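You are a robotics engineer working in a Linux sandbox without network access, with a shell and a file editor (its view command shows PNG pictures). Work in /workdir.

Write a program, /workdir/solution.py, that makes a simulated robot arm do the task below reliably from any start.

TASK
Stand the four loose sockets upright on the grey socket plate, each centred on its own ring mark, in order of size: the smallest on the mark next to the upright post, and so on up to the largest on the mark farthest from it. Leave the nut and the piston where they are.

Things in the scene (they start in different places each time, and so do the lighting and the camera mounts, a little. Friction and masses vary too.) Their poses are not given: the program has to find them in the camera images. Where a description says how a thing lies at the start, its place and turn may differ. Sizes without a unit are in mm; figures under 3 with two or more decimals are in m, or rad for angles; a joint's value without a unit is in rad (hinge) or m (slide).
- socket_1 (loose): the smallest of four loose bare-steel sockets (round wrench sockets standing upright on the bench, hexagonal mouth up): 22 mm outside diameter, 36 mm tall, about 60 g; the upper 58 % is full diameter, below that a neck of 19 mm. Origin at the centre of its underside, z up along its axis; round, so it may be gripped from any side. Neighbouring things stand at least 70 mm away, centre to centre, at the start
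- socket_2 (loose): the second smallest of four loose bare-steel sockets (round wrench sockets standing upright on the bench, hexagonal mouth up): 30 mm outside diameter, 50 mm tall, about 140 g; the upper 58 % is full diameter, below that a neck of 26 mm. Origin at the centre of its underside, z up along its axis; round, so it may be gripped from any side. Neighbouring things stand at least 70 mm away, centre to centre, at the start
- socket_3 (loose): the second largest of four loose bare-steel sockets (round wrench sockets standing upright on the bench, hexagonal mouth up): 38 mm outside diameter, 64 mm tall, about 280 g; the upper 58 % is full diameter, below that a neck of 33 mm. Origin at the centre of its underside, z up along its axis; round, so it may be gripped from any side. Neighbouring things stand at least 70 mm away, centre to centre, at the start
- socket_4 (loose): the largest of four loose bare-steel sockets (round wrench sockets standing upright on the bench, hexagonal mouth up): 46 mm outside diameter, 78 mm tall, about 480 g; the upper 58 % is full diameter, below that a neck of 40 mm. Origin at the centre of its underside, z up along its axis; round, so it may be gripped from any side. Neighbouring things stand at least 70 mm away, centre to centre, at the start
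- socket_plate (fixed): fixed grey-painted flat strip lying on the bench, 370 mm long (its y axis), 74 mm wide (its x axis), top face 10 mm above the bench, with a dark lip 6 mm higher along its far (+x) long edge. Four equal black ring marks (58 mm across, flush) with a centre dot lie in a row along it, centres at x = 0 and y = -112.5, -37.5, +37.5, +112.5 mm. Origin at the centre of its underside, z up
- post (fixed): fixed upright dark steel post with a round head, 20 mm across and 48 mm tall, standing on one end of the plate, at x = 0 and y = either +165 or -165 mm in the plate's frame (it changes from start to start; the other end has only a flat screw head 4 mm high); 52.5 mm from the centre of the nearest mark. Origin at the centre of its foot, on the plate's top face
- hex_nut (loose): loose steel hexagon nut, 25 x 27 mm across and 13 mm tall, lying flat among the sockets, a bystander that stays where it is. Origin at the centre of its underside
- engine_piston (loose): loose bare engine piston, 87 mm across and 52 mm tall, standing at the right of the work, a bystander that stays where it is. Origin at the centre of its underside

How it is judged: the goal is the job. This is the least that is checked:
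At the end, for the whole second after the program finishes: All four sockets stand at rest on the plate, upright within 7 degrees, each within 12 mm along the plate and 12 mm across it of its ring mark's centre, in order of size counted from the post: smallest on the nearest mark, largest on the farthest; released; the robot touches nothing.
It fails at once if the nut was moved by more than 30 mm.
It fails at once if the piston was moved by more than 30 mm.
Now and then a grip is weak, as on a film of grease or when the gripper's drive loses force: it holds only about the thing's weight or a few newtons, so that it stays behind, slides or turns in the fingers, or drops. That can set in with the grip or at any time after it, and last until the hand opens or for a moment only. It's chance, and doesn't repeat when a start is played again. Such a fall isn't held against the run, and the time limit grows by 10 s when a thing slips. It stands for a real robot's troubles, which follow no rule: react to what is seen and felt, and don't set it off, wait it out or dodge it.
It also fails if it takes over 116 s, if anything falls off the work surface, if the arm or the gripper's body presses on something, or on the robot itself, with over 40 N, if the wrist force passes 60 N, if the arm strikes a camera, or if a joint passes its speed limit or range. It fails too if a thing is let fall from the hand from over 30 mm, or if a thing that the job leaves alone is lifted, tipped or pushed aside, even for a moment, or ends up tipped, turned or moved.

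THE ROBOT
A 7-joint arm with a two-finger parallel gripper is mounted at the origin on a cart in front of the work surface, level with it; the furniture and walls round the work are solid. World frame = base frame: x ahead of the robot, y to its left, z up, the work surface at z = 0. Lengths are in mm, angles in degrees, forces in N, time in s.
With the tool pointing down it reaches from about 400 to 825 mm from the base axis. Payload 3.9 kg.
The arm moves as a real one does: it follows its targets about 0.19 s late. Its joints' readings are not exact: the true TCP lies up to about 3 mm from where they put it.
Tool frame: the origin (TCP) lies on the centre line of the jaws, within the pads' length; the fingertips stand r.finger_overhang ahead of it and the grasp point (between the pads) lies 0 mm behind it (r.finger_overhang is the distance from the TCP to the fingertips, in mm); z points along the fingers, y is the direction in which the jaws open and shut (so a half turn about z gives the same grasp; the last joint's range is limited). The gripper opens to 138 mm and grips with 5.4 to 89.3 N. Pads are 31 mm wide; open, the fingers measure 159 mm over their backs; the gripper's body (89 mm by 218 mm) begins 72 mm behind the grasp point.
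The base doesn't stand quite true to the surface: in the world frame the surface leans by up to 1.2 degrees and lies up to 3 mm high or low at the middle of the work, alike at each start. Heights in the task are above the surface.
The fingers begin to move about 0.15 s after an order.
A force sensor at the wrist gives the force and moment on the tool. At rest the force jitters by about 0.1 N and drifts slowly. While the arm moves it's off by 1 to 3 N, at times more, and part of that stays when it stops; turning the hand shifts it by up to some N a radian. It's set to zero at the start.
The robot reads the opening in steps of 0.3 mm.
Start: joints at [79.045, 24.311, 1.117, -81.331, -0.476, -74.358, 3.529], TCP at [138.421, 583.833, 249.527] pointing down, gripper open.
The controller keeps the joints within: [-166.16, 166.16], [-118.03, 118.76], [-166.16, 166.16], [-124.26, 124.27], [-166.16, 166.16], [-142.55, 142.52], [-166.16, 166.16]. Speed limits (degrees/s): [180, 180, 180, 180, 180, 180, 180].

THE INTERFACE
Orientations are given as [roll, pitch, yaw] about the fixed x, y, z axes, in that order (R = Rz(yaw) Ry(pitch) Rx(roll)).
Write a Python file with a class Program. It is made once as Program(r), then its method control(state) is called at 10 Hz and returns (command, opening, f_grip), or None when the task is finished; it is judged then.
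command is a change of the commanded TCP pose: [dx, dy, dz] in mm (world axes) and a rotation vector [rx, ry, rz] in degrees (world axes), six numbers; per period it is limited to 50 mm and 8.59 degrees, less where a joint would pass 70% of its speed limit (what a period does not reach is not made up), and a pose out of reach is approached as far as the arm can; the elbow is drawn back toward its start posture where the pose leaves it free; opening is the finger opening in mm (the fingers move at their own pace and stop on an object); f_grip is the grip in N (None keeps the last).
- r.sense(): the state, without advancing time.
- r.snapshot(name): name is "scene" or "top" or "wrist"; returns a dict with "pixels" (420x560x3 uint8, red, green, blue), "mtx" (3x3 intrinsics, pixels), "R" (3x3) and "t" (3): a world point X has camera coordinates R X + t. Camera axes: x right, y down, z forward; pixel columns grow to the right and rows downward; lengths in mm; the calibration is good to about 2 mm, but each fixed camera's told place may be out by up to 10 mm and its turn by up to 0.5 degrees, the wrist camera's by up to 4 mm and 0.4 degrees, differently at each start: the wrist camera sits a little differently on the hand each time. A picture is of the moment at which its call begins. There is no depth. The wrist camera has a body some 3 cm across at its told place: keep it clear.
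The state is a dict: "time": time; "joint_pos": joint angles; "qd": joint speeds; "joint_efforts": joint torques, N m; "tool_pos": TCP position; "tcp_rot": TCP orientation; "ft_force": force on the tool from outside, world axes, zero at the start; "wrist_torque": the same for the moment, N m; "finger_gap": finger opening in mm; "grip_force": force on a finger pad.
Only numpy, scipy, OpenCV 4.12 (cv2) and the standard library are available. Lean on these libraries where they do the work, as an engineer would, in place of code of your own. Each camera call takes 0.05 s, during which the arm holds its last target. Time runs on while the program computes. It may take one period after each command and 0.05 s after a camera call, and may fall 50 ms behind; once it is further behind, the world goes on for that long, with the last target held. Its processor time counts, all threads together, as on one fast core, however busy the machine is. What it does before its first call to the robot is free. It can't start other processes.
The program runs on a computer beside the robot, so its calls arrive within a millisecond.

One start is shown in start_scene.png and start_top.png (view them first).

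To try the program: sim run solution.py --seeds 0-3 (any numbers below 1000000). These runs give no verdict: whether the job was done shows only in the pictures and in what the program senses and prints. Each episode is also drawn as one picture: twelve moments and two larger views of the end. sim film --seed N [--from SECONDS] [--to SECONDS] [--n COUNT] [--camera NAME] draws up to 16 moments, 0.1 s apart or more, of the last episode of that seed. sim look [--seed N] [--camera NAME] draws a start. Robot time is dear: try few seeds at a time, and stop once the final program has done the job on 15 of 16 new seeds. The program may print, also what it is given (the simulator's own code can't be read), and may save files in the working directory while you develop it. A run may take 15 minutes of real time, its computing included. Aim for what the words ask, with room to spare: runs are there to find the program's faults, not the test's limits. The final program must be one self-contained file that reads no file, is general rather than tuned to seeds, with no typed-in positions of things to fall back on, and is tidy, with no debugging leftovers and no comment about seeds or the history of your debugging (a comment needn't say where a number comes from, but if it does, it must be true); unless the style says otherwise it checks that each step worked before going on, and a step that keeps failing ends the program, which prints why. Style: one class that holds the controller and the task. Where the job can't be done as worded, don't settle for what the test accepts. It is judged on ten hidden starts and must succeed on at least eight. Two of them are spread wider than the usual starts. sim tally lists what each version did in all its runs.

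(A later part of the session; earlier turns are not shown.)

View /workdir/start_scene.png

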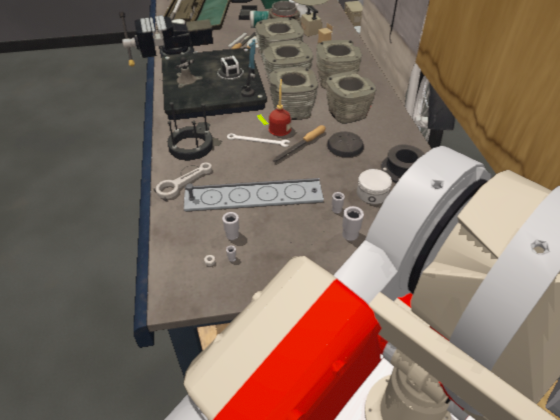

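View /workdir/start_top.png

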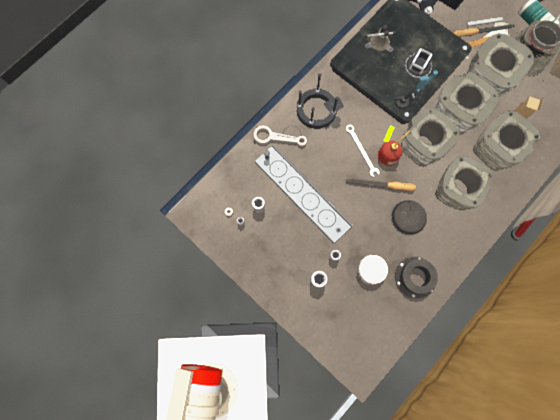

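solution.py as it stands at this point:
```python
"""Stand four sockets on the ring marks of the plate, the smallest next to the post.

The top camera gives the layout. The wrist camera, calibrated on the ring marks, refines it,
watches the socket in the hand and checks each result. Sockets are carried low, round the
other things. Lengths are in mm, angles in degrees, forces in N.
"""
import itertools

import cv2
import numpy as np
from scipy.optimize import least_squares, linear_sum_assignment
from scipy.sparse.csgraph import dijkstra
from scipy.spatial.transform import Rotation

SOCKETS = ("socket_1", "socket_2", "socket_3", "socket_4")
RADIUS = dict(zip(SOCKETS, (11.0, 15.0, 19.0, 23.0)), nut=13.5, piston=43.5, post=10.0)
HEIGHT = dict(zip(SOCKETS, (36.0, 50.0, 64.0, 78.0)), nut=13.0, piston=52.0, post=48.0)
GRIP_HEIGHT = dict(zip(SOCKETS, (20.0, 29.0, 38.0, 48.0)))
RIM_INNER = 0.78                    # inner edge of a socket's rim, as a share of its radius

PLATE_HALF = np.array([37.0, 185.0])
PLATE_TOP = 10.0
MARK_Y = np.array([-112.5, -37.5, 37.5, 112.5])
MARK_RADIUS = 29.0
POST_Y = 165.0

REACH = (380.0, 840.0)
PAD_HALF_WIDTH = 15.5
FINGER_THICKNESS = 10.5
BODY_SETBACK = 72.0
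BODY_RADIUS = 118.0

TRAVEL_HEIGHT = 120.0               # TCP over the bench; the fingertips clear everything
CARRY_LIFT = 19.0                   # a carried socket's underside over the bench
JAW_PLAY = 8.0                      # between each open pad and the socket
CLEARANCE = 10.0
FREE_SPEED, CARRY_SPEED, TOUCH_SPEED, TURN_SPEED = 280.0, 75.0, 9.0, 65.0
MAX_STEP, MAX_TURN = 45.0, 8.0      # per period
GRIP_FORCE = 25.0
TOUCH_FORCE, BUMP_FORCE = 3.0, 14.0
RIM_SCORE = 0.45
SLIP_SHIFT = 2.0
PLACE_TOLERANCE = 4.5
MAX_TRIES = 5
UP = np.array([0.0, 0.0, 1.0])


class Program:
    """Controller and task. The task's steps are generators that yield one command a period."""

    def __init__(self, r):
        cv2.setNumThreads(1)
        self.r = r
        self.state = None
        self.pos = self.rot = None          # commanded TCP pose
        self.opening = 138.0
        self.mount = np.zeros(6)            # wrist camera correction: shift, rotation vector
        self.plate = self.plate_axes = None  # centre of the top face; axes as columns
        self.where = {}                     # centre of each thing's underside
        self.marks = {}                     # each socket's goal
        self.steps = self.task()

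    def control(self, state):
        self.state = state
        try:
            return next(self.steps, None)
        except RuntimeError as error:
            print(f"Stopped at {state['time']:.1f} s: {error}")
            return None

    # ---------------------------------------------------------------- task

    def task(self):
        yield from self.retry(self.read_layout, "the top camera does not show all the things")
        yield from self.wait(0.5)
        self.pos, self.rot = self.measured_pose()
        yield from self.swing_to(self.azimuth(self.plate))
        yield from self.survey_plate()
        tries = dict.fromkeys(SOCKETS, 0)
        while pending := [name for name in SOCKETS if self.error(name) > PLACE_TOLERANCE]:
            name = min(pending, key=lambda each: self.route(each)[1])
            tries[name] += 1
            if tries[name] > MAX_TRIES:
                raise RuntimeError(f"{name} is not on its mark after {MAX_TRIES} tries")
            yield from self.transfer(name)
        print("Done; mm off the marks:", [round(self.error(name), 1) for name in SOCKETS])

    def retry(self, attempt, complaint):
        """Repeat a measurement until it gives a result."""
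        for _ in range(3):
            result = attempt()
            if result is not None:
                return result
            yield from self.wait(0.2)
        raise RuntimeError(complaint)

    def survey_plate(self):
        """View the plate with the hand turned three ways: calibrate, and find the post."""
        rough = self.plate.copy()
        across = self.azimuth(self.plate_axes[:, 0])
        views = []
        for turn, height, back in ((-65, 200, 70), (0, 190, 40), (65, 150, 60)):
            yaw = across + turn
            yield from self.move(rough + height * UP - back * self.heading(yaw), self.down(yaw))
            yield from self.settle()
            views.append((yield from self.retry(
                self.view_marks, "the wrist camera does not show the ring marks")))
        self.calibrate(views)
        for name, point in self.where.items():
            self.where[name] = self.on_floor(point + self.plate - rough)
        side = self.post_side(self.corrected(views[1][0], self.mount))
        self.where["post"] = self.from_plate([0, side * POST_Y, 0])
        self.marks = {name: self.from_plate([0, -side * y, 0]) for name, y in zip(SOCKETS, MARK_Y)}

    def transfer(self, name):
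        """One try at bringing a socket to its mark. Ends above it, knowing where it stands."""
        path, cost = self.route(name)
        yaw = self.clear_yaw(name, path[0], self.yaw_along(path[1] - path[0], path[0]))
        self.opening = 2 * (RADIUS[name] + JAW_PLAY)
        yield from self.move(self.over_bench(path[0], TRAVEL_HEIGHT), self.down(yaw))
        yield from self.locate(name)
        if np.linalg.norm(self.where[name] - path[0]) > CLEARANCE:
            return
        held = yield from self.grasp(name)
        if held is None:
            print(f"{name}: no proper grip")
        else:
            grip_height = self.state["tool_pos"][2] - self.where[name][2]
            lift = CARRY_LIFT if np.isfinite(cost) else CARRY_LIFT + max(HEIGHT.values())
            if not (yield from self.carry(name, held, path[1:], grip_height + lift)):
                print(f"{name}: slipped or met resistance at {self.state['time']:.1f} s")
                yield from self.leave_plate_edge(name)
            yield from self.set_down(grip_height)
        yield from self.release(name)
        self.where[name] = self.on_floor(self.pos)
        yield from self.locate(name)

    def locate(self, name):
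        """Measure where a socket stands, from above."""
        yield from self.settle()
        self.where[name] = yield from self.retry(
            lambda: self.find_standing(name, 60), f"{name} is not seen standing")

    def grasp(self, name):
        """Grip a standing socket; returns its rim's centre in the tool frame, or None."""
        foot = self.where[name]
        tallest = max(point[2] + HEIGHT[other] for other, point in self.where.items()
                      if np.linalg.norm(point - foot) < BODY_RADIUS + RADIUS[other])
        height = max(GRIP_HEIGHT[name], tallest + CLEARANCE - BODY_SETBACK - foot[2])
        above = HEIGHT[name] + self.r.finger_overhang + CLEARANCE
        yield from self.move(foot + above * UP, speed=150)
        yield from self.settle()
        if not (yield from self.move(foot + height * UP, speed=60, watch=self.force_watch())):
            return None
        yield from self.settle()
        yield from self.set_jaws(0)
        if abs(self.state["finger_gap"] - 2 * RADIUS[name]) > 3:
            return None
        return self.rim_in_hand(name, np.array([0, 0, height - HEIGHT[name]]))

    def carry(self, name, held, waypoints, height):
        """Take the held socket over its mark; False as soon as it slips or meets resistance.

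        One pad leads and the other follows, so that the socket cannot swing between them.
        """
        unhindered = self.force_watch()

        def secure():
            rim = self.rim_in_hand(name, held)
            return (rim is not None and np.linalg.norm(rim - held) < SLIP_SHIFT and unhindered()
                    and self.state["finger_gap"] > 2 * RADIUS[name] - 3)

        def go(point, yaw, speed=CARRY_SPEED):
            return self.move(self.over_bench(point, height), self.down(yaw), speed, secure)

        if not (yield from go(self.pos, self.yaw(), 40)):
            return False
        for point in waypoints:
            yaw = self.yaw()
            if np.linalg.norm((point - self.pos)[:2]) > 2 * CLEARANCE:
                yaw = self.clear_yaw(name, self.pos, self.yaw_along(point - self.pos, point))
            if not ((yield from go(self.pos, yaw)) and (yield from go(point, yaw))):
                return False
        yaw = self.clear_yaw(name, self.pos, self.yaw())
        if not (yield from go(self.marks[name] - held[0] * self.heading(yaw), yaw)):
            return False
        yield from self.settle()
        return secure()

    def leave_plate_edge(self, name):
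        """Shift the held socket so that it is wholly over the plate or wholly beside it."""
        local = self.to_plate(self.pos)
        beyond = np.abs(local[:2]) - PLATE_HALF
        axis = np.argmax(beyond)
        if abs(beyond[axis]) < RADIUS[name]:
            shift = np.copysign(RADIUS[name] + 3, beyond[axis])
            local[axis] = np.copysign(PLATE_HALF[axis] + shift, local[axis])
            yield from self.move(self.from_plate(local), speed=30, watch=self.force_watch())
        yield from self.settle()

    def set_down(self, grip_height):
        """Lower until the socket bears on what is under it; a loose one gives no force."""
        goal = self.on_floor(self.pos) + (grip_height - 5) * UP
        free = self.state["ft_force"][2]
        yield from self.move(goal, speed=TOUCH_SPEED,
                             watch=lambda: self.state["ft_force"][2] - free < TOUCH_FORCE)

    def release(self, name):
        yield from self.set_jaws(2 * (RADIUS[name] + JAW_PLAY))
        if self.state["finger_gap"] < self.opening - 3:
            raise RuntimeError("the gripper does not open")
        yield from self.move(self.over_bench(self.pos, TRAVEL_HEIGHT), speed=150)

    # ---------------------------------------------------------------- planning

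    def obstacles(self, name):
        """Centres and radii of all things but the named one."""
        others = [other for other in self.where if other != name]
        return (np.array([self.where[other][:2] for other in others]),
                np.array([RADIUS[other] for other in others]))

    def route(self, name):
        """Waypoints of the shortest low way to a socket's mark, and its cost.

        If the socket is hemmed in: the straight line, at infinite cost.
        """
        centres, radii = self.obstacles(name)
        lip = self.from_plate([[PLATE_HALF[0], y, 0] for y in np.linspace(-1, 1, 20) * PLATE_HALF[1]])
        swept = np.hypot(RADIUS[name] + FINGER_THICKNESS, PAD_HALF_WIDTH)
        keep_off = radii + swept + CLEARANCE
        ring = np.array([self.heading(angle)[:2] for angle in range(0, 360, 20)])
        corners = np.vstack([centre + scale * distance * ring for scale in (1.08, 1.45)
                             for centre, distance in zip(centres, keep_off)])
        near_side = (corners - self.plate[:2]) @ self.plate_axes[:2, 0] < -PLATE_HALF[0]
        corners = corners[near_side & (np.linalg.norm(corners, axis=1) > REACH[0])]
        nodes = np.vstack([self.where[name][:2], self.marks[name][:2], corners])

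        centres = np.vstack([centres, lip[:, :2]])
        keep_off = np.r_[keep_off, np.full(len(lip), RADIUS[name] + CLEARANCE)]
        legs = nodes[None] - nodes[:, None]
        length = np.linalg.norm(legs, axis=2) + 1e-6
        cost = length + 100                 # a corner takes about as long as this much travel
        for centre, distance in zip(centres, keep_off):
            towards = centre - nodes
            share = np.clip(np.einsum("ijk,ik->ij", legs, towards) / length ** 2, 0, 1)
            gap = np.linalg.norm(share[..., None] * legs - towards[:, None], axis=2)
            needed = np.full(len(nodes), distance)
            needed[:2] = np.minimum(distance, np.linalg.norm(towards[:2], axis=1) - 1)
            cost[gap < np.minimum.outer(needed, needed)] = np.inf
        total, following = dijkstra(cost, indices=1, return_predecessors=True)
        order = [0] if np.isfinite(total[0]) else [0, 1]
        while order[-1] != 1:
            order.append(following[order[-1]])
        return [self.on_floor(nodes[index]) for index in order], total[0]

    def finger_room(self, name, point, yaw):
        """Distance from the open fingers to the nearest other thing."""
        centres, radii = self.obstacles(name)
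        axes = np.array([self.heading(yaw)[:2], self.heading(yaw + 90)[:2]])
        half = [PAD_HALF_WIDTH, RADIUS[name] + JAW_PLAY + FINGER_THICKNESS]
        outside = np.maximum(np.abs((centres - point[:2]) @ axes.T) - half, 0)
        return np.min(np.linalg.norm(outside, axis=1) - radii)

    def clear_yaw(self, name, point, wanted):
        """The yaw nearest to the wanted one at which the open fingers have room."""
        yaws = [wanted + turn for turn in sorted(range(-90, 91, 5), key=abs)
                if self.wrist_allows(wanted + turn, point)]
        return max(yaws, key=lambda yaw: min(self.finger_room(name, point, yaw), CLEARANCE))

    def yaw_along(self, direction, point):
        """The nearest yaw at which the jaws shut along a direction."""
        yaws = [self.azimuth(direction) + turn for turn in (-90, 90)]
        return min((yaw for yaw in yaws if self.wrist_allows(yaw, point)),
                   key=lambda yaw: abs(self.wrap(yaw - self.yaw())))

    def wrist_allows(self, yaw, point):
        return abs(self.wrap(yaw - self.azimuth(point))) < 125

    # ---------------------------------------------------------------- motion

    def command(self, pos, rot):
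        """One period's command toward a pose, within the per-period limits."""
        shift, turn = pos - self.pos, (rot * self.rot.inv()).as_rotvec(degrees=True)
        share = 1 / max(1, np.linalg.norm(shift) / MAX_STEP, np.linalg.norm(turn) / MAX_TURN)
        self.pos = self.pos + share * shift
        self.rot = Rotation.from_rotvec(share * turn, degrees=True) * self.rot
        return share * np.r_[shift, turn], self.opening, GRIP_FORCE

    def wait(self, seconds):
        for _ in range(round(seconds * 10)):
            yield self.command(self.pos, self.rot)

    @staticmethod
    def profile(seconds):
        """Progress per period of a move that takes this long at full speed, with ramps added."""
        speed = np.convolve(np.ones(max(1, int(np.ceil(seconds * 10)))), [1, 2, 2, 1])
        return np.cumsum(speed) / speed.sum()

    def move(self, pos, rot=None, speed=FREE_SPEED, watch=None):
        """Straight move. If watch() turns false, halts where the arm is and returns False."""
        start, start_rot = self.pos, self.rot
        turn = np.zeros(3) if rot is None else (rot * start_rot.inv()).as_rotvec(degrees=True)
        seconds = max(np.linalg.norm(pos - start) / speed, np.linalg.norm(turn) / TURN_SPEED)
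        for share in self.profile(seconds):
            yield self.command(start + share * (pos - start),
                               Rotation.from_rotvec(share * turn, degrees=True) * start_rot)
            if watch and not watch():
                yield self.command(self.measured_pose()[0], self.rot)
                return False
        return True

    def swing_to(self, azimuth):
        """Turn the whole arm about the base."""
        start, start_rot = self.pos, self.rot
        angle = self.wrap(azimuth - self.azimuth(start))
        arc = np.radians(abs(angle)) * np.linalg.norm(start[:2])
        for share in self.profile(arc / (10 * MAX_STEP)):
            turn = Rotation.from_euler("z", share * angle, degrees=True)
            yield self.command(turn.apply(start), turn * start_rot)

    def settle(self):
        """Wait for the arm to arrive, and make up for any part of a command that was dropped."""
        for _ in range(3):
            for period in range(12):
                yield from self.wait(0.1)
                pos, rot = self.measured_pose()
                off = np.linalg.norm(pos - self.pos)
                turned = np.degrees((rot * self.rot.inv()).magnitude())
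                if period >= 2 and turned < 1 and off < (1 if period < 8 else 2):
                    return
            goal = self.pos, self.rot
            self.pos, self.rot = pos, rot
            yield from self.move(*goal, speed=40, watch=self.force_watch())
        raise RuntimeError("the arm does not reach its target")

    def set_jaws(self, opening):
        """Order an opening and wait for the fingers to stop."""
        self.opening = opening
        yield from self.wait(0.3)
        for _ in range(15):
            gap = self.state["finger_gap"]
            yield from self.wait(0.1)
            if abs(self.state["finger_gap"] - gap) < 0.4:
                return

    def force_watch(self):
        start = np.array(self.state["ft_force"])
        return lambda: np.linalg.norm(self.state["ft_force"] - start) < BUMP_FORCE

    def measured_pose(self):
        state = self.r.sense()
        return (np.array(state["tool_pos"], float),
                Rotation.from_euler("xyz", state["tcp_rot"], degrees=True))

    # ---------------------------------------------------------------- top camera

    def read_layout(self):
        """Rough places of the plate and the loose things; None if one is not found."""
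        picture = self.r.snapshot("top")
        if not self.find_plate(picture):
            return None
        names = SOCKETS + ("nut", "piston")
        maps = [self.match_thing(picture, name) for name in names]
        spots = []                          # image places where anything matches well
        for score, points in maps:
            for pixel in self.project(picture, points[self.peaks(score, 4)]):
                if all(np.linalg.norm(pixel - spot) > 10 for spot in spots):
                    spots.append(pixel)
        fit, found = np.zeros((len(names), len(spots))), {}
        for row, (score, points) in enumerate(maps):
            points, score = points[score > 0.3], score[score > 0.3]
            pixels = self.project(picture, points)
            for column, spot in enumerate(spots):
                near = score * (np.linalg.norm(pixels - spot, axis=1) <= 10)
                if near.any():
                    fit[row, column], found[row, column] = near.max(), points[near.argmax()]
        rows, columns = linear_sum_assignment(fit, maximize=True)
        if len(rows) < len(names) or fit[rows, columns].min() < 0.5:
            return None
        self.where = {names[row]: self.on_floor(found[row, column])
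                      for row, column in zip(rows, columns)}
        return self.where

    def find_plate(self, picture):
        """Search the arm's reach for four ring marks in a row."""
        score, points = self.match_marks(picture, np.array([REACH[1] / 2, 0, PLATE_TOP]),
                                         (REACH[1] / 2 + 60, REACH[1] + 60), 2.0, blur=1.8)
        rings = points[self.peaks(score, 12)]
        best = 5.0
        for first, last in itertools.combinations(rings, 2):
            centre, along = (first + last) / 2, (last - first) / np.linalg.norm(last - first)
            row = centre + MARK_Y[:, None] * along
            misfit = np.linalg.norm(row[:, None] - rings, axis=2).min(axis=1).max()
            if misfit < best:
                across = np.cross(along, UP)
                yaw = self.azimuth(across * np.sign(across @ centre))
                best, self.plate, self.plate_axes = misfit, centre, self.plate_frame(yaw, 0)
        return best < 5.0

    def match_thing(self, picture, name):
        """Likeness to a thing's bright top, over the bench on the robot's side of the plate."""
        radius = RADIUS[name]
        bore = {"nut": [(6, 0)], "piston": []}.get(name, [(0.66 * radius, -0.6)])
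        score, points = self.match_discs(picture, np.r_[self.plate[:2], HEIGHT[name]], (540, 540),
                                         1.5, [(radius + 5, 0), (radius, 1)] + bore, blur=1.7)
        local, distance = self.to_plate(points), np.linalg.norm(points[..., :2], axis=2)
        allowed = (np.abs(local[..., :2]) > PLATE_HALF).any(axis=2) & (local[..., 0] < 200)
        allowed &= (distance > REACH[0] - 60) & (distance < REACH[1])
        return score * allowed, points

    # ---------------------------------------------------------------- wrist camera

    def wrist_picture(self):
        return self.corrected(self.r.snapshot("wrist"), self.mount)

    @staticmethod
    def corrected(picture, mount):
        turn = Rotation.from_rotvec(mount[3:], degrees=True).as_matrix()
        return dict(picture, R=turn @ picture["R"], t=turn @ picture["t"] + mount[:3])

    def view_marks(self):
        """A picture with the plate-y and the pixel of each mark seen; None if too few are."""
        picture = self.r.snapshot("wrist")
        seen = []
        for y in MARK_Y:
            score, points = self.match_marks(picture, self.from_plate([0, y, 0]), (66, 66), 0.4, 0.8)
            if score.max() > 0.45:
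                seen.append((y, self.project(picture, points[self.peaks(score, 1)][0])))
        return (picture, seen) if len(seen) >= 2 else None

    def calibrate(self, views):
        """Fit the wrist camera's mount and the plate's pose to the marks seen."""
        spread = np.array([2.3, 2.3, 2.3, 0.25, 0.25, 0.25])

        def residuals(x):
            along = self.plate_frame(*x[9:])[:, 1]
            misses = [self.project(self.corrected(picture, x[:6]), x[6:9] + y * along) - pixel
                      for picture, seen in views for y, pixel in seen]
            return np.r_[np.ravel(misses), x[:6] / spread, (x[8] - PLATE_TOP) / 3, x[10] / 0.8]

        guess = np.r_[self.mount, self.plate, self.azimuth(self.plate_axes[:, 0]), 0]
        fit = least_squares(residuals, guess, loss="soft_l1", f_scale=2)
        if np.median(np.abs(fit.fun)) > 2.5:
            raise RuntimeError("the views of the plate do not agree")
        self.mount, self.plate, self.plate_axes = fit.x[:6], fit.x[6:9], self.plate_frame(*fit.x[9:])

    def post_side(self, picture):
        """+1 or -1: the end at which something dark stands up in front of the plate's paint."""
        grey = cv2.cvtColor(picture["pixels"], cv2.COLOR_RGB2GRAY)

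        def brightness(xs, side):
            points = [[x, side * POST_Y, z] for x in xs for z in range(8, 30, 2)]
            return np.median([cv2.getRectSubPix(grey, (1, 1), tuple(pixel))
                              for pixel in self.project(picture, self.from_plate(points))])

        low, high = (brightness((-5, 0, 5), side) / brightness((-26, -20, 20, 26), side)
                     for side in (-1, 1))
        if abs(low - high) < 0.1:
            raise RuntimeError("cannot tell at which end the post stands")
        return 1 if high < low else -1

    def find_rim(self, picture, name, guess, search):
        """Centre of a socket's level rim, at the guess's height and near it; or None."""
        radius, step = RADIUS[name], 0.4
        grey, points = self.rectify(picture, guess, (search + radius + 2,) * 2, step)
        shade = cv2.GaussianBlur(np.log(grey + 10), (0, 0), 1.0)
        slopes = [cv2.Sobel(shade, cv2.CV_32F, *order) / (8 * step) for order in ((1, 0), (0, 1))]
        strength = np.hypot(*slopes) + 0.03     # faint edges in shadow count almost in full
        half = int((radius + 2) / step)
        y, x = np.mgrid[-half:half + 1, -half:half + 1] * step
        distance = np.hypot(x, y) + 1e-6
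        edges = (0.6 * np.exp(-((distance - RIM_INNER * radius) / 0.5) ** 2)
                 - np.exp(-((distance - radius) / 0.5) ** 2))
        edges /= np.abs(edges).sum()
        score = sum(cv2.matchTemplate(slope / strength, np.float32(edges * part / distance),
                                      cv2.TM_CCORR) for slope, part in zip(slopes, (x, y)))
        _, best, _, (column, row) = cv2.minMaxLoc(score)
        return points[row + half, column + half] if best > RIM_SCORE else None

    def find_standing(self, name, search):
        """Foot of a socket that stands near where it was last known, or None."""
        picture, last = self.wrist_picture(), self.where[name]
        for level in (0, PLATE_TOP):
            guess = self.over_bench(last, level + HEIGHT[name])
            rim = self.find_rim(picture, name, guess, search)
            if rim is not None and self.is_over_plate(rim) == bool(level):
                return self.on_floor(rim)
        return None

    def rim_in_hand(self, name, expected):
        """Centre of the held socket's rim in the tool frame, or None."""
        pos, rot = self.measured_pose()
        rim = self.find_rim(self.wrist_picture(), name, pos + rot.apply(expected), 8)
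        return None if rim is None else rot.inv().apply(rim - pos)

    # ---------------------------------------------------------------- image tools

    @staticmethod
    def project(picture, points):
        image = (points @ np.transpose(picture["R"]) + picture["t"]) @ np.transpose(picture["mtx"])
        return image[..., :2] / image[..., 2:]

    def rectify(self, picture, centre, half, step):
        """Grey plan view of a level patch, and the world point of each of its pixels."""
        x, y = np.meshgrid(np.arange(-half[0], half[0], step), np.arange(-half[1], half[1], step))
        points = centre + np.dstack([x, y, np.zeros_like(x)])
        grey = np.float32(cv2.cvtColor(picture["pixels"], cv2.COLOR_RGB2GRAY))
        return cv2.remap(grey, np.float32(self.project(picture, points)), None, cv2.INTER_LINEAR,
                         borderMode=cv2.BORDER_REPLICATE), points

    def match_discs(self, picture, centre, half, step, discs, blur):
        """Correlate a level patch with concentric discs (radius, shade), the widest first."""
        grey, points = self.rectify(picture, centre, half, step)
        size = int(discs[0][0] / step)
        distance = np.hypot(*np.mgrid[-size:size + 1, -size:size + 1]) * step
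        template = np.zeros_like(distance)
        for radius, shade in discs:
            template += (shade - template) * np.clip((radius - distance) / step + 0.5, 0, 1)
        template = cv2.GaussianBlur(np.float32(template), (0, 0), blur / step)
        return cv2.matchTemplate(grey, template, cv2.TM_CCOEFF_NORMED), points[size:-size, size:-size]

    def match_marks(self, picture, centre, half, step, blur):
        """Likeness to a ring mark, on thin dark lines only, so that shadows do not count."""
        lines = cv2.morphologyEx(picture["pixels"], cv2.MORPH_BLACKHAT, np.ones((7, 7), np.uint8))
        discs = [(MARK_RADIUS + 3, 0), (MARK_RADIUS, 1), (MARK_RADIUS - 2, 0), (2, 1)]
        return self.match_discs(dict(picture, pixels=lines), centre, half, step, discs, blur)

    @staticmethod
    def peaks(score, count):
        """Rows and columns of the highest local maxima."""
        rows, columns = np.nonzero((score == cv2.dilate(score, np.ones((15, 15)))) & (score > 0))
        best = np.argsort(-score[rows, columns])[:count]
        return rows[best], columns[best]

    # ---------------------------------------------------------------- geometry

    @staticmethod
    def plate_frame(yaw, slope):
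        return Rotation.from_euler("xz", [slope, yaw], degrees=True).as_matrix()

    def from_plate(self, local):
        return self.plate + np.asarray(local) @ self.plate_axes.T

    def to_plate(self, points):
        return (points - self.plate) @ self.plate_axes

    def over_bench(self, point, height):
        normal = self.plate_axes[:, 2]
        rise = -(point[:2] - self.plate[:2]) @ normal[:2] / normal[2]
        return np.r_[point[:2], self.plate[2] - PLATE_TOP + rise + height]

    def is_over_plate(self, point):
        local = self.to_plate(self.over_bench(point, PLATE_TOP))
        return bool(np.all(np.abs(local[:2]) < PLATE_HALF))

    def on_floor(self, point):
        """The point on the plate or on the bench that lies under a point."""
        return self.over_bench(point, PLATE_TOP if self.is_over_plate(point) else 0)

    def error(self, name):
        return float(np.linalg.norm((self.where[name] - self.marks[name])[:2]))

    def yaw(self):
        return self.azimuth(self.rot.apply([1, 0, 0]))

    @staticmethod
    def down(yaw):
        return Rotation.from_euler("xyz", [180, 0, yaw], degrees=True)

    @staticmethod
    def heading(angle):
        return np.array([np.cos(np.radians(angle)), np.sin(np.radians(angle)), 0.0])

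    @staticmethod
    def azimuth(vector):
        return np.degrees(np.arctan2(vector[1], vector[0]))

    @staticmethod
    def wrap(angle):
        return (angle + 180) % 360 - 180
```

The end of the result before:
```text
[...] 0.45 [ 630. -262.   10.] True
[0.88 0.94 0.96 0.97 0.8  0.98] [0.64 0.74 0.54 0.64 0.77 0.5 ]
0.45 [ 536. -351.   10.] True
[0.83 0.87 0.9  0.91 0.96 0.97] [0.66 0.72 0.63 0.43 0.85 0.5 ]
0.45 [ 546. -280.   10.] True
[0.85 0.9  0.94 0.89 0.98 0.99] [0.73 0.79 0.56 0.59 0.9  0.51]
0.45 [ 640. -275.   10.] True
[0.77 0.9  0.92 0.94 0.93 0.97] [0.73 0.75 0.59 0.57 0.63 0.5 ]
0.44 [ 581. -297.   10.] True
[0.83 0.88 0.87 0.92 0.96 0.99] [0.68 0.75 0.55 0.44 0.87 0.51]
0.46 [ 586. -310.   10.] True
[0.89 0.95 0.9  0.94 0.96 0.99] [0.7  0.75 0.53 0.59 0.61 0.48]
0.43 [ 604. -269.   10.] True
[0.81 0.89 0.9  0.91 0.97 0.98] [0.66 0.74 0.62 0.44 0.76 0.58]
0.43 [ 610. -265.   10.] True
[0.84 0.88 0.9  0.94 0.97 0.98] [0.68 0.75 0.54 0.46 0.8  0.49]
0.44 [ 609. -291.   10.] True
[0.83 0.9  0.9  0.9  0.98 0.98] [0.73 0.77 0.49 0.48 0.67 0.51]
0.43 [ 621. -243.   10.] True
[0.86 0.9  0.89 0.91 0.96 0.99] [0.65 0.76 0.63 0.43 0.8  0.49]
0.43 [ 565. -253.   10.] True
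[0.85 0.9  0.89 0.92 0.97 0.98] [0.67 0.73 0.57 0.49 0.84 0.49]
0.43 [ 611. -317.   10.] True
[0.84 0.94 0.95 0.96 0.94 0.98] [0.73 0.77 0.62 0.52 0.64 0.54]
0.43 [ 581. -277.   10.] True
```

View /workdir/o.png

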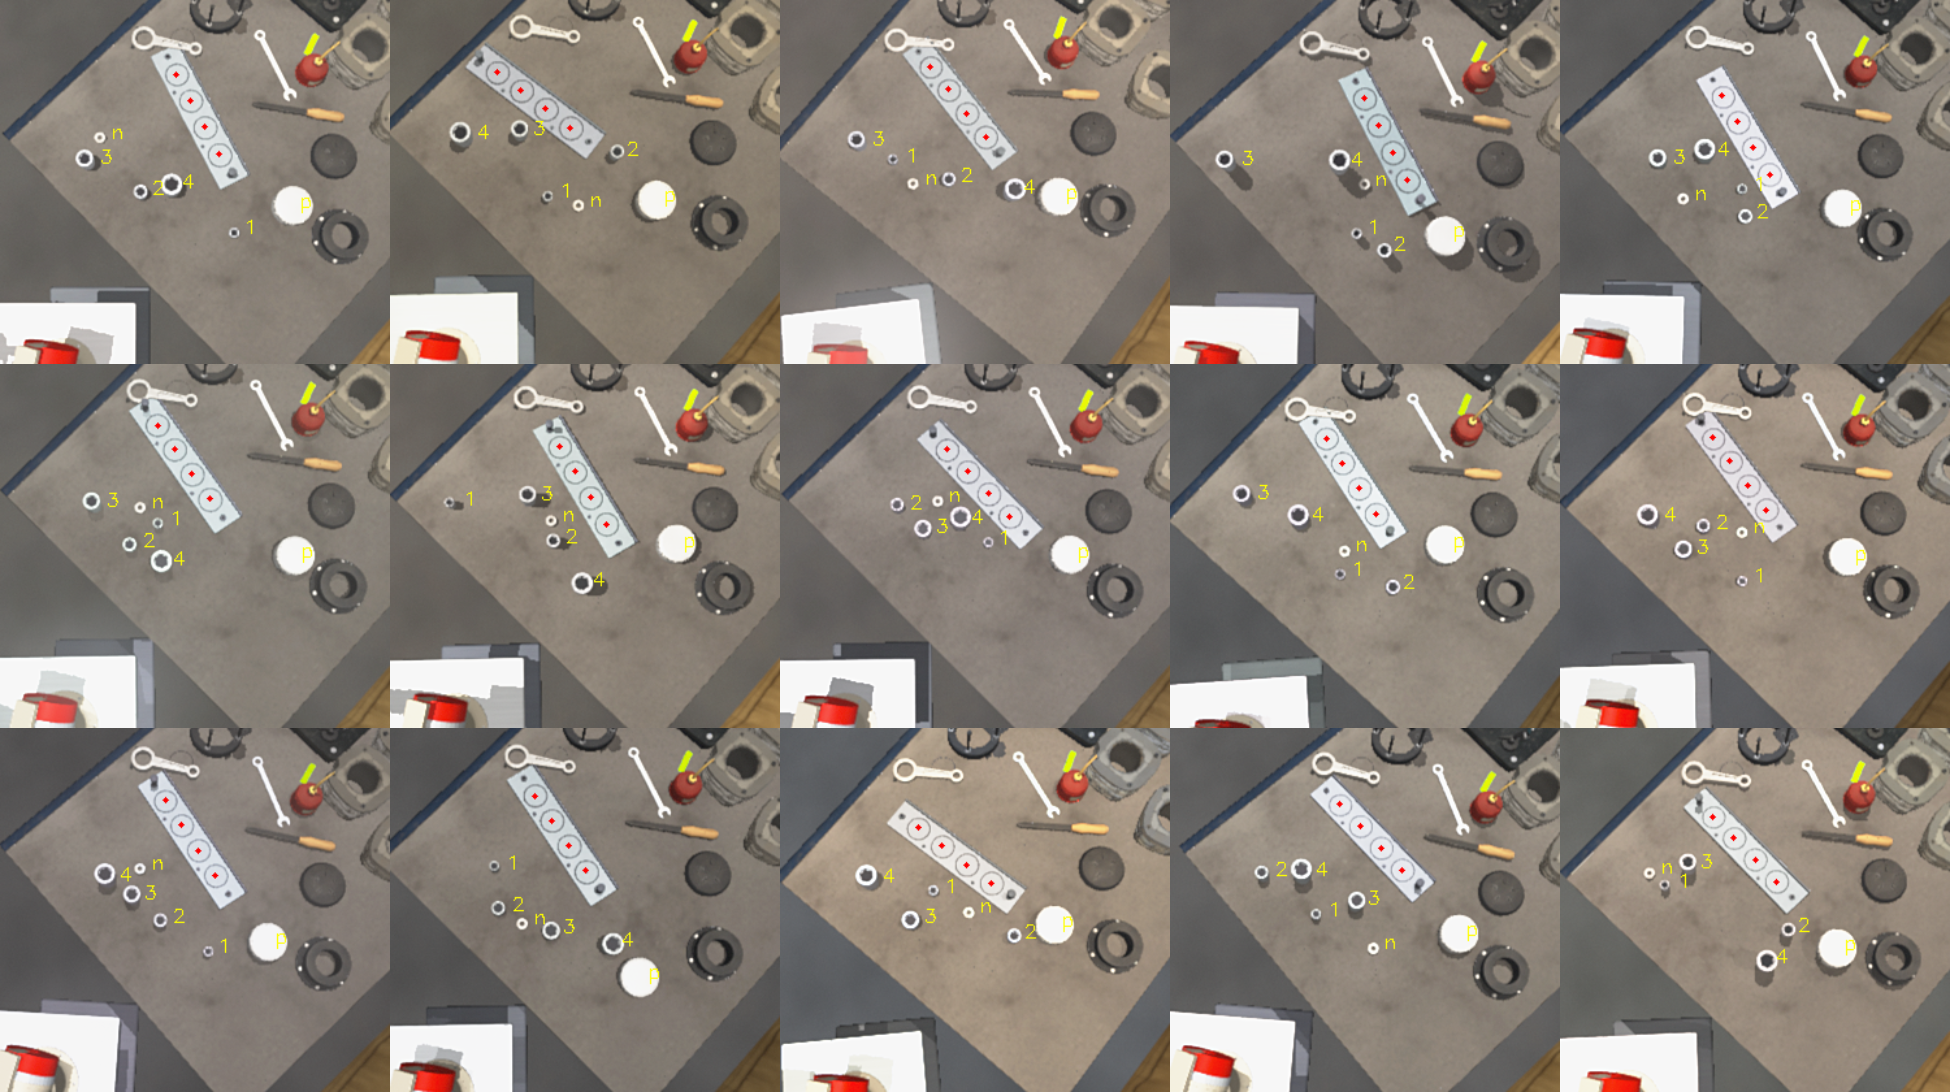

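```bash
cd /workdir; python3 - <<'E'
s=open('solution.py').read()
a=s.index('        allowed = (np.abs(local'); b=s.index('    # ---------------------------------------------------------------- wrist camera')
s=s[:a]+'''        allowed = (np.abs(local[..., :2]) > PLATE_HALF).any(axis=2)
        allowed &= (distance > REACH[0] - 60) & (distance < REACH[1])
        among_clutter = distance > np.linalg.norm(self.plate[:2]) + 100
        return score * allowed * np.where(among_clutter, 0.7, 1), points

'''+s[b:]
s=s.replace("over the bench on the robot's side of the plate.","within reach; it counts less behind the plate.")
open('solution.py','w').write(s)
E
cat > hook.py <<'E'

import pickle
np.set_printoptions(precision=1,suppress=True,linewidth=200)
_mml=cv2.minMaxLoc; SC=[]
def mml(a):
    r=_mml(a); SC.append(r[1]); return r
cv2.minMaxLoc=mml
class Spy:
    def __init__(s,r): s.r=r; s.finger_overhang=r.finger_overhang; s.pics=[]
    def sense(s): return s.r.sense()
    def snapshot(s,n):
        st=s.r.sense(); p=s.r.snapshot(n); s.pics.append((n,st,p)); return p
Base=Program
class Program(Base):
    def __init__(s,r): super().__init__(Spy(r)); s.log=[]; s.rims=[]
    def control(s,st):
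        c=super().control(st); s.log.append((st,s.pos))
        if c is None:
            k=int(s.r.pics[0][2]['pixels'].sum())%100000; print('log',k)
            J=np.array([l[0]['joint_pos'] for l in s.log]); print('J',J.min(0),J.max(0))
            pickle.dump(dict(log=s.log,pics=s.r.pics,rims=s.rims,v={a:getattr(s,a) for a in('mount','plate','plate_axes','where','marks')}),open('d/run_%d.pkl'%k,'wb'))
        return c
    def calibrate(s,v):
        p=s.plate; super().calibrate(v); print('cal',[len(x[1]) for x in v],s.mount,p,s.plate,'slope %.2f'%np.degrees(s.plate_axes[2,1]),'yaw %.0f'%s.azimuth(s.plate_axes[:,0]))
    def find_standing(s,n,*a):
        SC.clear(); r=super().find_standing(n,*a); print(' %.1f'%s.state['time'],n,r,None if r is None else r-s.where[n],[round(x,2) for x in SC]); return r
    def rim_in_hand(s,n,e):
        r=super().rim_in_hand(n,e); s.rims.append((s.state['time'],r,SC[-1])); return r
    def carry(s,n,held,w,h):
        k=len(s.rims); r=yield from super().carry(n,held,w,h); R=s.rims[k:]
        print('   carry',r,len(w),'held',held,'maxshift %.1f minscore %.2f'%(max(np.linalg.norm(x[1]-held) if x[1] is not None else 99 for x in R),min(x[2] for x in R)),'gap',s.state['finger_gap'],'F %.1f'%s.state['grip_force']); return r
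    def set_down(s,g):
        r=yield from super().set_down(g); print('   touch at %.1f'%(s.pos[2]-s.on_floor(s.pos)[2]-g),s.state['ft_force']); return r
E
cat solution.py hook.py > dev.py; sim run dev.py --seeds 0
```

```text
seed 0: stopped at 0.05 s: the program stopped with an error, or used up its computing time (0.05 s)
  peaks (forces smoothed over 0.04 s; joint_speed as a share of its limit): {'wrist_N': 0.12, 'joint_speed': 0.0}
  printed:
    Traceback (most recent call last):
      File "/workdir/dev.py", line 598, in control
        c=super().control(st); s.log.append((st,s.pos))
      File "/workdir/dev.py", line 66, in control
        return next(self.steps, None)
      File "/workdir/dev.py", line 75, in task
        yield from self.wait(0.5)
      File "/workdir/dev.py", line 291, in wait
        yield self.command(self.pos, self.rot)
              ~~~~~~~~~~~~^^^^^^^^^^^^^^^^^^^^
      File "/workdir/dev.py", line 283, in command
        shift, turn = pos - self.pos, (rot * self.rot.inv()).as_rotvec(degrees=True)
                      ~~~~^~~~~~~~~~
    TypeError: unsupported operand type(s) for -: 'NoneType' and 'NoneType'
1 run
```

```bash
cd /workdir; python3 - <<'E'
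s=open('solution.py').read()
s=s.replace("        self.pos = self.rot = None          # commanded TCP pose","        self.pos, self.rot = self.measured_pose()   # commanded TCP pose")
open('solution.py','w').write(s)
E
cat solution.py hook.py > dev.py; sim run dev.py --seeds 0
```

```text
seed 0: stopped at 64.73 s: the program stopped with an error, or used up its computing time (64.73 s, 0.53 s of it while the program computed)
  peaks (forces smoothed over 0.04 s; joint_speed as a share of its limit): {'wrist_N': 10.19, 'joint_speed': 0.37}
  printed:
    Traceback (most recent call last):
      File "/workdir/dev.py", line 602, in control
        pickle.dump(dict(log=s.log,pics=s.r.pics,rims=s.rims,v={a:getattr(s,a) for a in('mount','plate','plate_axes','where','marks')}),open('d/run_%d.pkl'%k,'wb'))
        ~~~~~~~~~~~^^^^^^^^^^^^^^^^^^^^^^^^^^^^^^^^^^^^^^^^^^^^^^^^^^^^^^^^^^^^^^^^^^^^^^^^^^^^^^^^^^^^^^^^^^^^^^^^^^^^^^^^^^^^^^^^^^^^^^^^^^^^^^^^^^^^^^^^^^^^^^^^^
    OSError: [Errno 27] File too large
    cal [4, 4, 4] [ 0.8  1.7 -0.8 -0.1  0.   0. ] [ 598. -310.   10.] [ 594.9 -308.8   12.2] slope 0.16 yaw -63
     14.0 socket_4 [ 414.7 -242.8    1.8] [-0.2 -3.  -0. ] [0.77]
       carry True 1 held [ -1.    0.7 -30. ] maxshift 0.3 minscore 0.54 gap 45.44 F 25.0
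       touch at 0.4 [-0.1  0.7  0.6]
     28.8 socket_4 [ 696.4 -258.2   12.5] [ 0.6 -1.   0. ] [0.65, 0.71]
     30.8 socket_2 [ 402.4 -172.7    1.9] [ 1.  -3.4 -0. ] [0.77]
       carry True 1 held [ -0.    0.8 -21. ] maxshift 0.3 minscore 0.70 gap 29.44 F 25.0
       touch at -0.5 [1.  0.3 5.4]
     44.6 socket_2 [ 562.  -325.8   12.1] [ 0.6 -0.2  0. ] [0.68, 0.67]
     47.1 socket_1 [ 309.  -387.7    1.4] [ 0.6 -5.4 -0. ] [0.75]
       carry True 2 held [ -0.3   1.  -16. ] maxshift 0.6 minscore 0.53 gap 21.44 F 25.0
       touch at 0.4 [-0.6 -1.6  8.6]
     64.0 socket_1 None None [0.29, 0.39]
     64.2 socket_1 None None [0.29, 0.41]
     64.5 socket_1 None None [0.3, 0.37]
    Stopped at 64.7 s: socket_1 is not seen standing
    log 79958
    J [ -41.1   16.7  -23.1 -119.    -7.4  -78.7 -113.4] [ 78.8  47.7  16.3 -62.9  15.  -36.  106.3]
seed 0 drawn, picture: /workdir/pics/film_5_0.png
1 run
```

View /workdir/pics/film_5_0.png

```bash
cd /workdir; ls -la d/run*; rm d/run*; p=$(sim film --seed 0 --from 48 --to 64.5 --n 12 --camera wrist); echo $p; cp $(echo $p | grep -o '/workdir.*png') o.png
```

View /workdir/o.png

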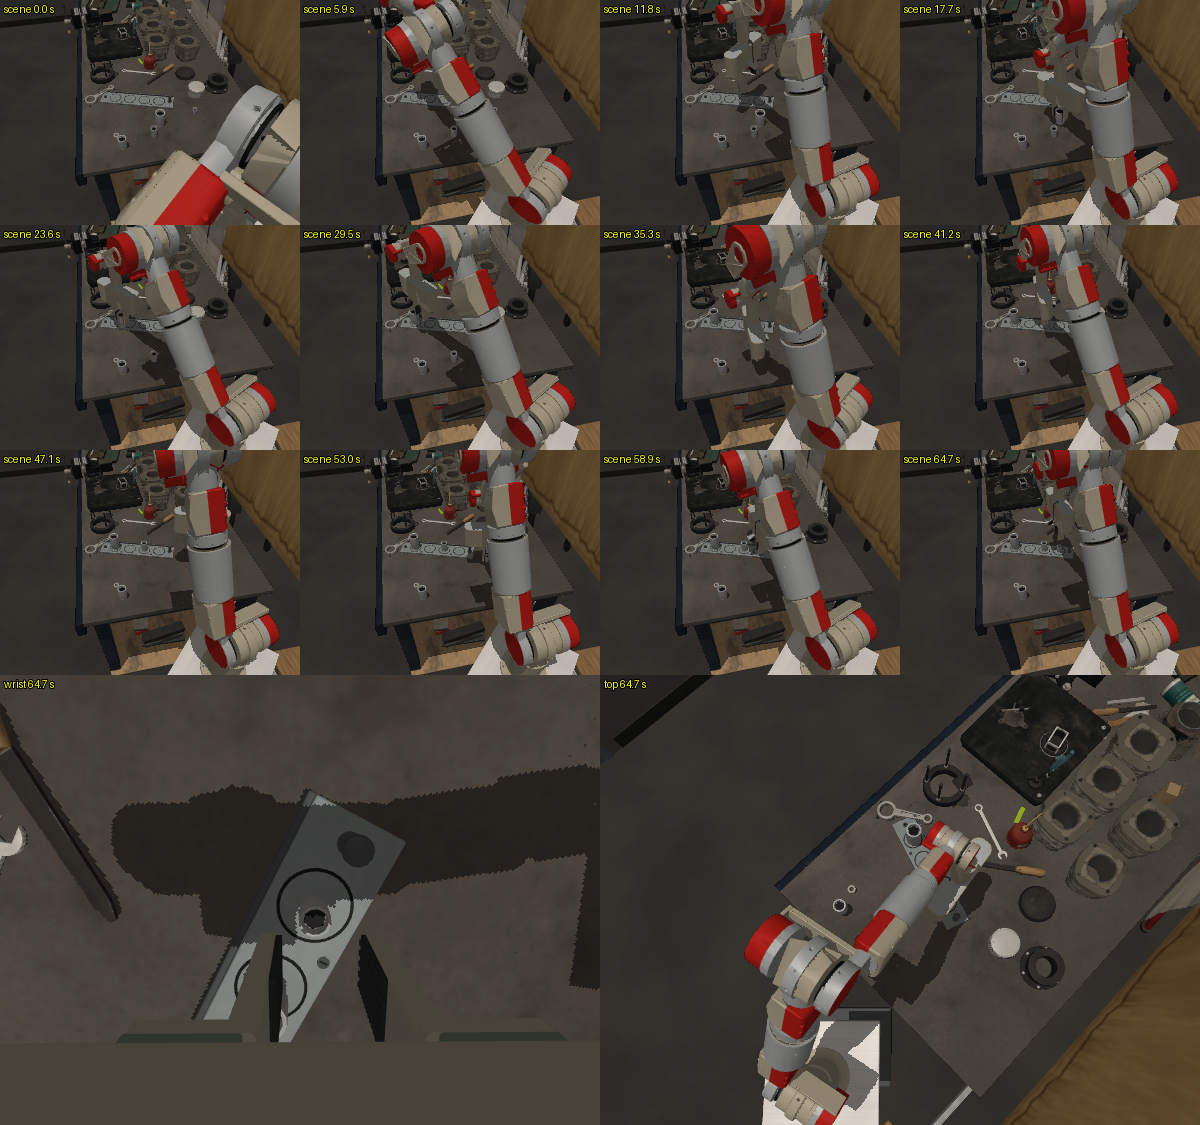

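```text
-rw-r--r-- 1 agent agent 67108864 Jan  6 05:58 d/run_79958.pkl
picture: /workdir/pics/part_0_0.png
```

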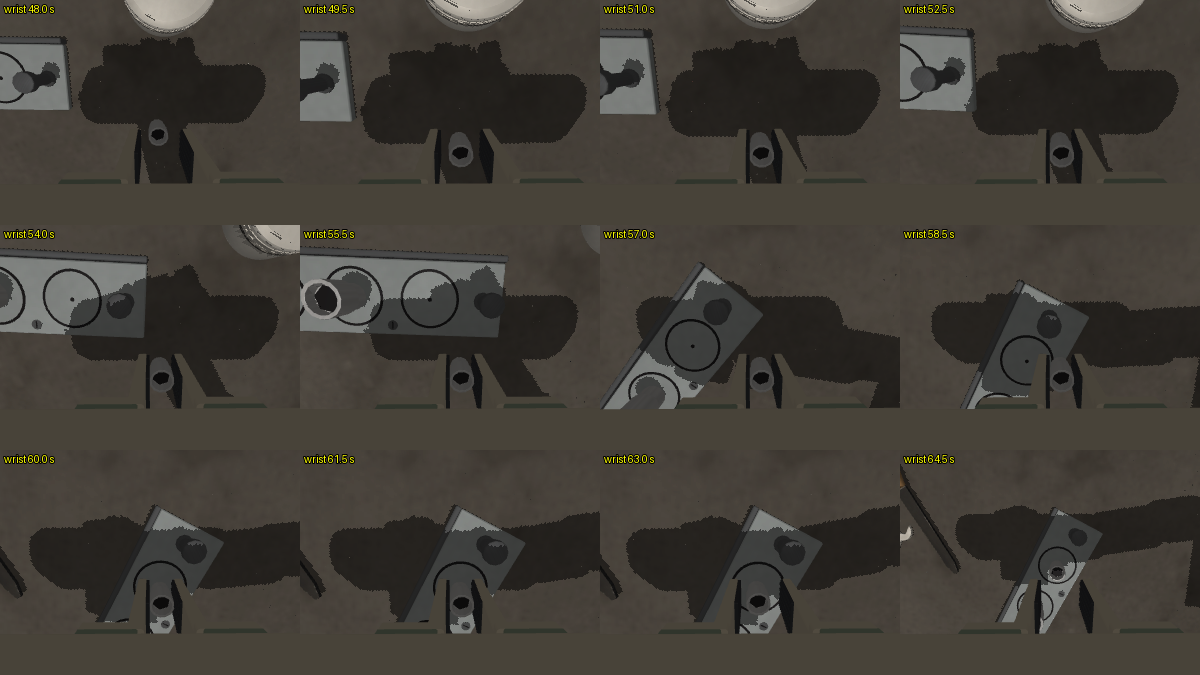

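```bash
cd /workdir; python3 - <<'E'
s=open('solution.py').read()
a=s.index('        y, x = np.mgrid[-half:half + 1'); b=s.index('        _, best, _, (column, row)')
s=s[:a]+'''        offsets = np.mgrid[-half:half + 1, -half:half + 1][::-1] * step
        sight = -np.transpose(picture["R"]) @ picture["t"] - guess
        mouth = offsets - (MOUTH_DEPTH * radius * sight[:2] / sight[2])[:, None, None]

        def edge(offset, share, width):
            distance = np.hypot(*offset) + 1e-6
            band = np.exp(-((distance - share * radius) / width) ** 2)
            return offset / distance * band / band.sum()

        kernels = (0.4 * edge(mouth, MOUTH, 0.05 * radius) + 0.2 * edge(offsets, RIM_INNER, 0.5)
                   - 0.4 * edge(offsets, 1, 0.5))
        score = sum(cv2.matchTemplate(slope / strength, np.float32(kernel), cv2.TM_CCORR)
                    for slope, kernel in zip(slopes, kernels))
'''+s[b:]
s=s.replace('''as a share of its radius
''','''as a share of its radius
MOUTH, MOUTH_DEPTH = 0.63, 0.3      # mean radius and recess of its dark hexagon, likewise
''')
s=s.replace('''"""Centre of a socket's level rim, at the guess's height and near it; or None."""''','''"""Centre of a bright level rim round a dark mouth, at the guess's height; or None."""''')
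open('solution.py','w').write(s)
h=open('hook.py').read()
h=h.replace("s.pics.append((n,st,p))","s.pics.append((n,st,dict(p,pixels=cv2.imencode('.jpg',p['pixels'],[1,96])[1])))")
open('hook.py','w').write(h)
E
cat solution.py hook.py > dev.py; sim run dev.py --seeds 0-3
```

```text
seed 0: ran (94.79 s, 0.44 s of it while the program computed)
  peaks (forces smoothed over 0.04 s; joint_speed as a share of its limit): {'wrist_N': 10.32, 'joint_speed': 0.37}
  printed:
    cal [4, 4, 4] [ 0.8  1.7 -0.8 -0.1  0.   0. ] [ 598. -310.   10.] [ 594.9 -308.8   12.2] slope 0.16 yaw -63
     13.9 socket_4 [ 414.7 -242.4    1.8] [-0.2 -2.6 -0. ] [0.76]
       carry True 1 held [ -1.    0.7 -30. ] maxshift 0.3 minscore 0.54 gap 45.44 F 25.0
       touch at 0.4 [-0.2  0.5  0.4]
     28.7 socket_4 [ 696.4 -258.2   12.5] [ 0.6 -1.   0. ] [0.71, 0.72]
     30.7 socket_2 [ 402.4 -172.3    1.9] [ 1. -3. -0.] [0.77]
       carry False 1 held [ -0.3   1.1 -21. ] maxshift 2.6 minscore 0.61 gap 29.76 F 5.1
    socket_2: slipped or met resistance at 34.3 s
       touch at -5.0 [0.6 0.2 0.6]
     38.8 socket_2 [ 400.  -169.6    1.9] [0.6 0.2 0. ] [0.78]
     39.6 socket_2 [ 400.2 -169.8    1.9] [ 0.2 -0.2  0. ] [0.78]
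       carry True 1 held [ -0.3   1.1 -21. ] maxshift 0.3 minscore 0.63 gap 29.44 F 25.0
       touch at -0.6 [0.8 0.5 5.2]
     53.4 socket_2 [ 562.3 -325.6   12.1] [ 0.6 -0.2  0. ] [0.73, 0.71]
     55.9 socket_1 [ 309.4 -387.7    1.4] [ 1.  -5.4 -0. ] [0.78]
       carry True 2 held [ -0.3   1.  -16. ] maxshift 0.3 minscore 0.52 gap 21.44 F 25.0
       touch at 0.4 [-1.  -2.   8.4]
     72.8 socket_1 [ 495.8 -359.8   11.9] [1.  0.2 0. ] [0.4, 0.48]
     76.2 socket_3 [476.9 -44.    2.2] [-1.  -2.2 -0. ] [0.71]
       carry True 2 held [  0.9   1.1 -26. ] maxshift 0.3 minscore 0.65 gap 37.44 F 25.0
       touch at -0.9 [0.6 0.5 5.5]
     93.4 socket_3 [ 629.7 -291.9   12.3] [1.8 0.6 0. ] [0.7, 0.68]
    Done; mm off the marks: [1.6, 0.9, 1.3, 1.0]
    log 50188
    J [ -41.1   16.6  -23.  -119.7   -7.3  -78.7 -113.2] [ 78.8  47.7  19.  -62.9  15.  -35.  106.3]
seed 1: ran (85.26 s, 0.46 s of it while the program computed)
  peaks (forces smoothed over 0.04 s; joint_speed as a share of its limit): {'wrist_N': 8.42, 'joint_speed': 0.37}
  printed:
    cal [4, 4, 4] [-1.6  1.2 -1.  -0.1 -0.1 -0. ] [ 593. -192.   10.] [ 603.1 -204.7   12.3] slope 0.08 yaw -39
     12.7 socket_3 [ 522.3 -170.6    2.3] [0.2 2.6 0. ] [0.7]
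       carry True 1 held [ -0.3  -0.6 -26. ] maxshift 0.6 minscore 0.51 gap 37.44 F 25.0
       touch at -0.1 [-0.2  0.5  6.3]
     23.7 socket_3 [ 580.6 -233.7   12.3] [0.2 0.2 0. ] [0.52, 0.45]
     26.4 socket_1 [ 369.3 -235.7    2.1] [ 0.2 -1.  -0. ] [0.8]
       carry True 1 held [ -0.1  -0.3 -16. ] maxshift 0.3 minscore 0.68 gap 21.44 F 25.0
       touch at 1.3 [-1.3  1.8  7.1]
     42.6 socket_1 [ 674.2 -117.    12.5] [0.2 0.2 0. ] [0.78, 0.77]
     45.0 socket_4 [512.9 -37.2   2.4] [-0.2  1.   0. ] [0.78]
       carry True 2 held [  1.   -0.2 -30. ] maxshift 0.3 minscore 0.53 gap 45.44 F 25.0
       touch at -1.1 [-0.4  0.8  2.6]
     61.3 socket_4 [ 534.1 -292.1   12.2] [1.4 1.  0. ] [0.66, 0.6]
     63.1 socket_2 [ 468.4 -396.2    2. ] [ 1.8 -1.   0. ] [0.8]
       carry True 3 held [ -0.6  -0.2 -21. ] maxshift 0.3 minscore 0.63 gap 29.44 F 25.0
       touch at 1.6 [-1.   1.8  7.9]
     83.9 socket_2 [ 627.7 -176.2   12.4] [0.2 0.2 0. ] [0.79, 0.78]
    Done; mm off the marks: [0.6, 1.3, 1.0, 1.5]
    log 49334
    J [ -36.7   19.8  -24.6 -117.5   -5.6  -75.5  -60.8] [ 78.8  44.2  12.3 -76.   15.  -36.   91. ]
seed 2: ran (43.48 s, 0.57 s of it while the program computed)
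  peaks (forces smoothed over 0.04 s; joint_speed as a share of its limit): {'wrist_N': 6.55, 'joint_speed': 0.44}
  printed:
    cal [4, 4, 4] [ 1.6  1.8 -0.3 -0.1  0.1  0. ] [ 566. -310.   10.] [ 559.  -312.7   11.3] slope 0.17 yaw -62
     13.5 socket_4 [ 314.8 -299.1    0.6] [ 1.8 -1.4  0. ] [0.77]
       carry True 1 held [ -0.8  -1.2 -30. ] maxshift 0.3 minscore 0.54 gap 45.44 F 25.0
       touch at -0.1 [-0.2  0.7  5.1]
     26.0 socket_4 [ 459.7 -365.6   10.9] [-1.  -0.2 -0. ] [0.79, 0.73]
     28.0 socket_3 [ 527.7 -178.7    1.4] [ 0.2 -1.  -0. ] [0.68]
       carry True 2 held [ -0.6  -0.6 -26. ] maxshift 0.8 minscore 0.56 gap 37.44 F 25.0
       touch at -0.7 [-0.2 -0.1  3.4]
     41.4 socket_3 None None [0.49, 0.4]
     41.7 socket_3 None None [0.49, 0.4]
     41.9 socket_3 None None [0.49, 0.39]
    Stopped at 42.2 s: socket_3 is not seen standing
    log 96787
    J [ -47.7   13.4  -23.2 -120.6   -6.2  -76.1 -105.9] [ 78.8  37.6  12.6 -69.2  14.7 -37.8 102.7]
seed 3: ran (14.7 s, 0.55 s of it while the program computed)
  peaks (forces smoothed over 0.04 s; joint_speed as a share of its limit): {'wrist_N': 4.38, 'joint_speed': 0.37}
  printed:
    cal [4, 4, 4] [ 0.3  0.1 -1.2 -0.   0.   0. ] [ 566. -327.   10.] [ 566.8 -319.4   12.1] slope 0.13 yaw -49
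     12.7 socket_4 None None [0.41, 0.31]
     12.9 socket_4 None None [0.42, 0.3]
     13.2 socket_4 None None [0.41, 0.3]
    Stopped at 13.4 s: socket_4 is not seen standing
    log 76832
    J [ -39.8   24.3  -23.2 -101.    -6.6  -75.8  -43.7] [ 78.8  36.6  12.8 -71.   14.3 -54.5  88. ]
seed 0 drawn, picture: /workdir/pics/film_9_0.png
seed 1 drawn, picture: /workdir/pics/film_9_1.png
seed 2 drawn, picture: /workdir/pics/film_9_2.png
seed 3 drawn, picture: /workdir/pics/film_9_3.png
4 run
```

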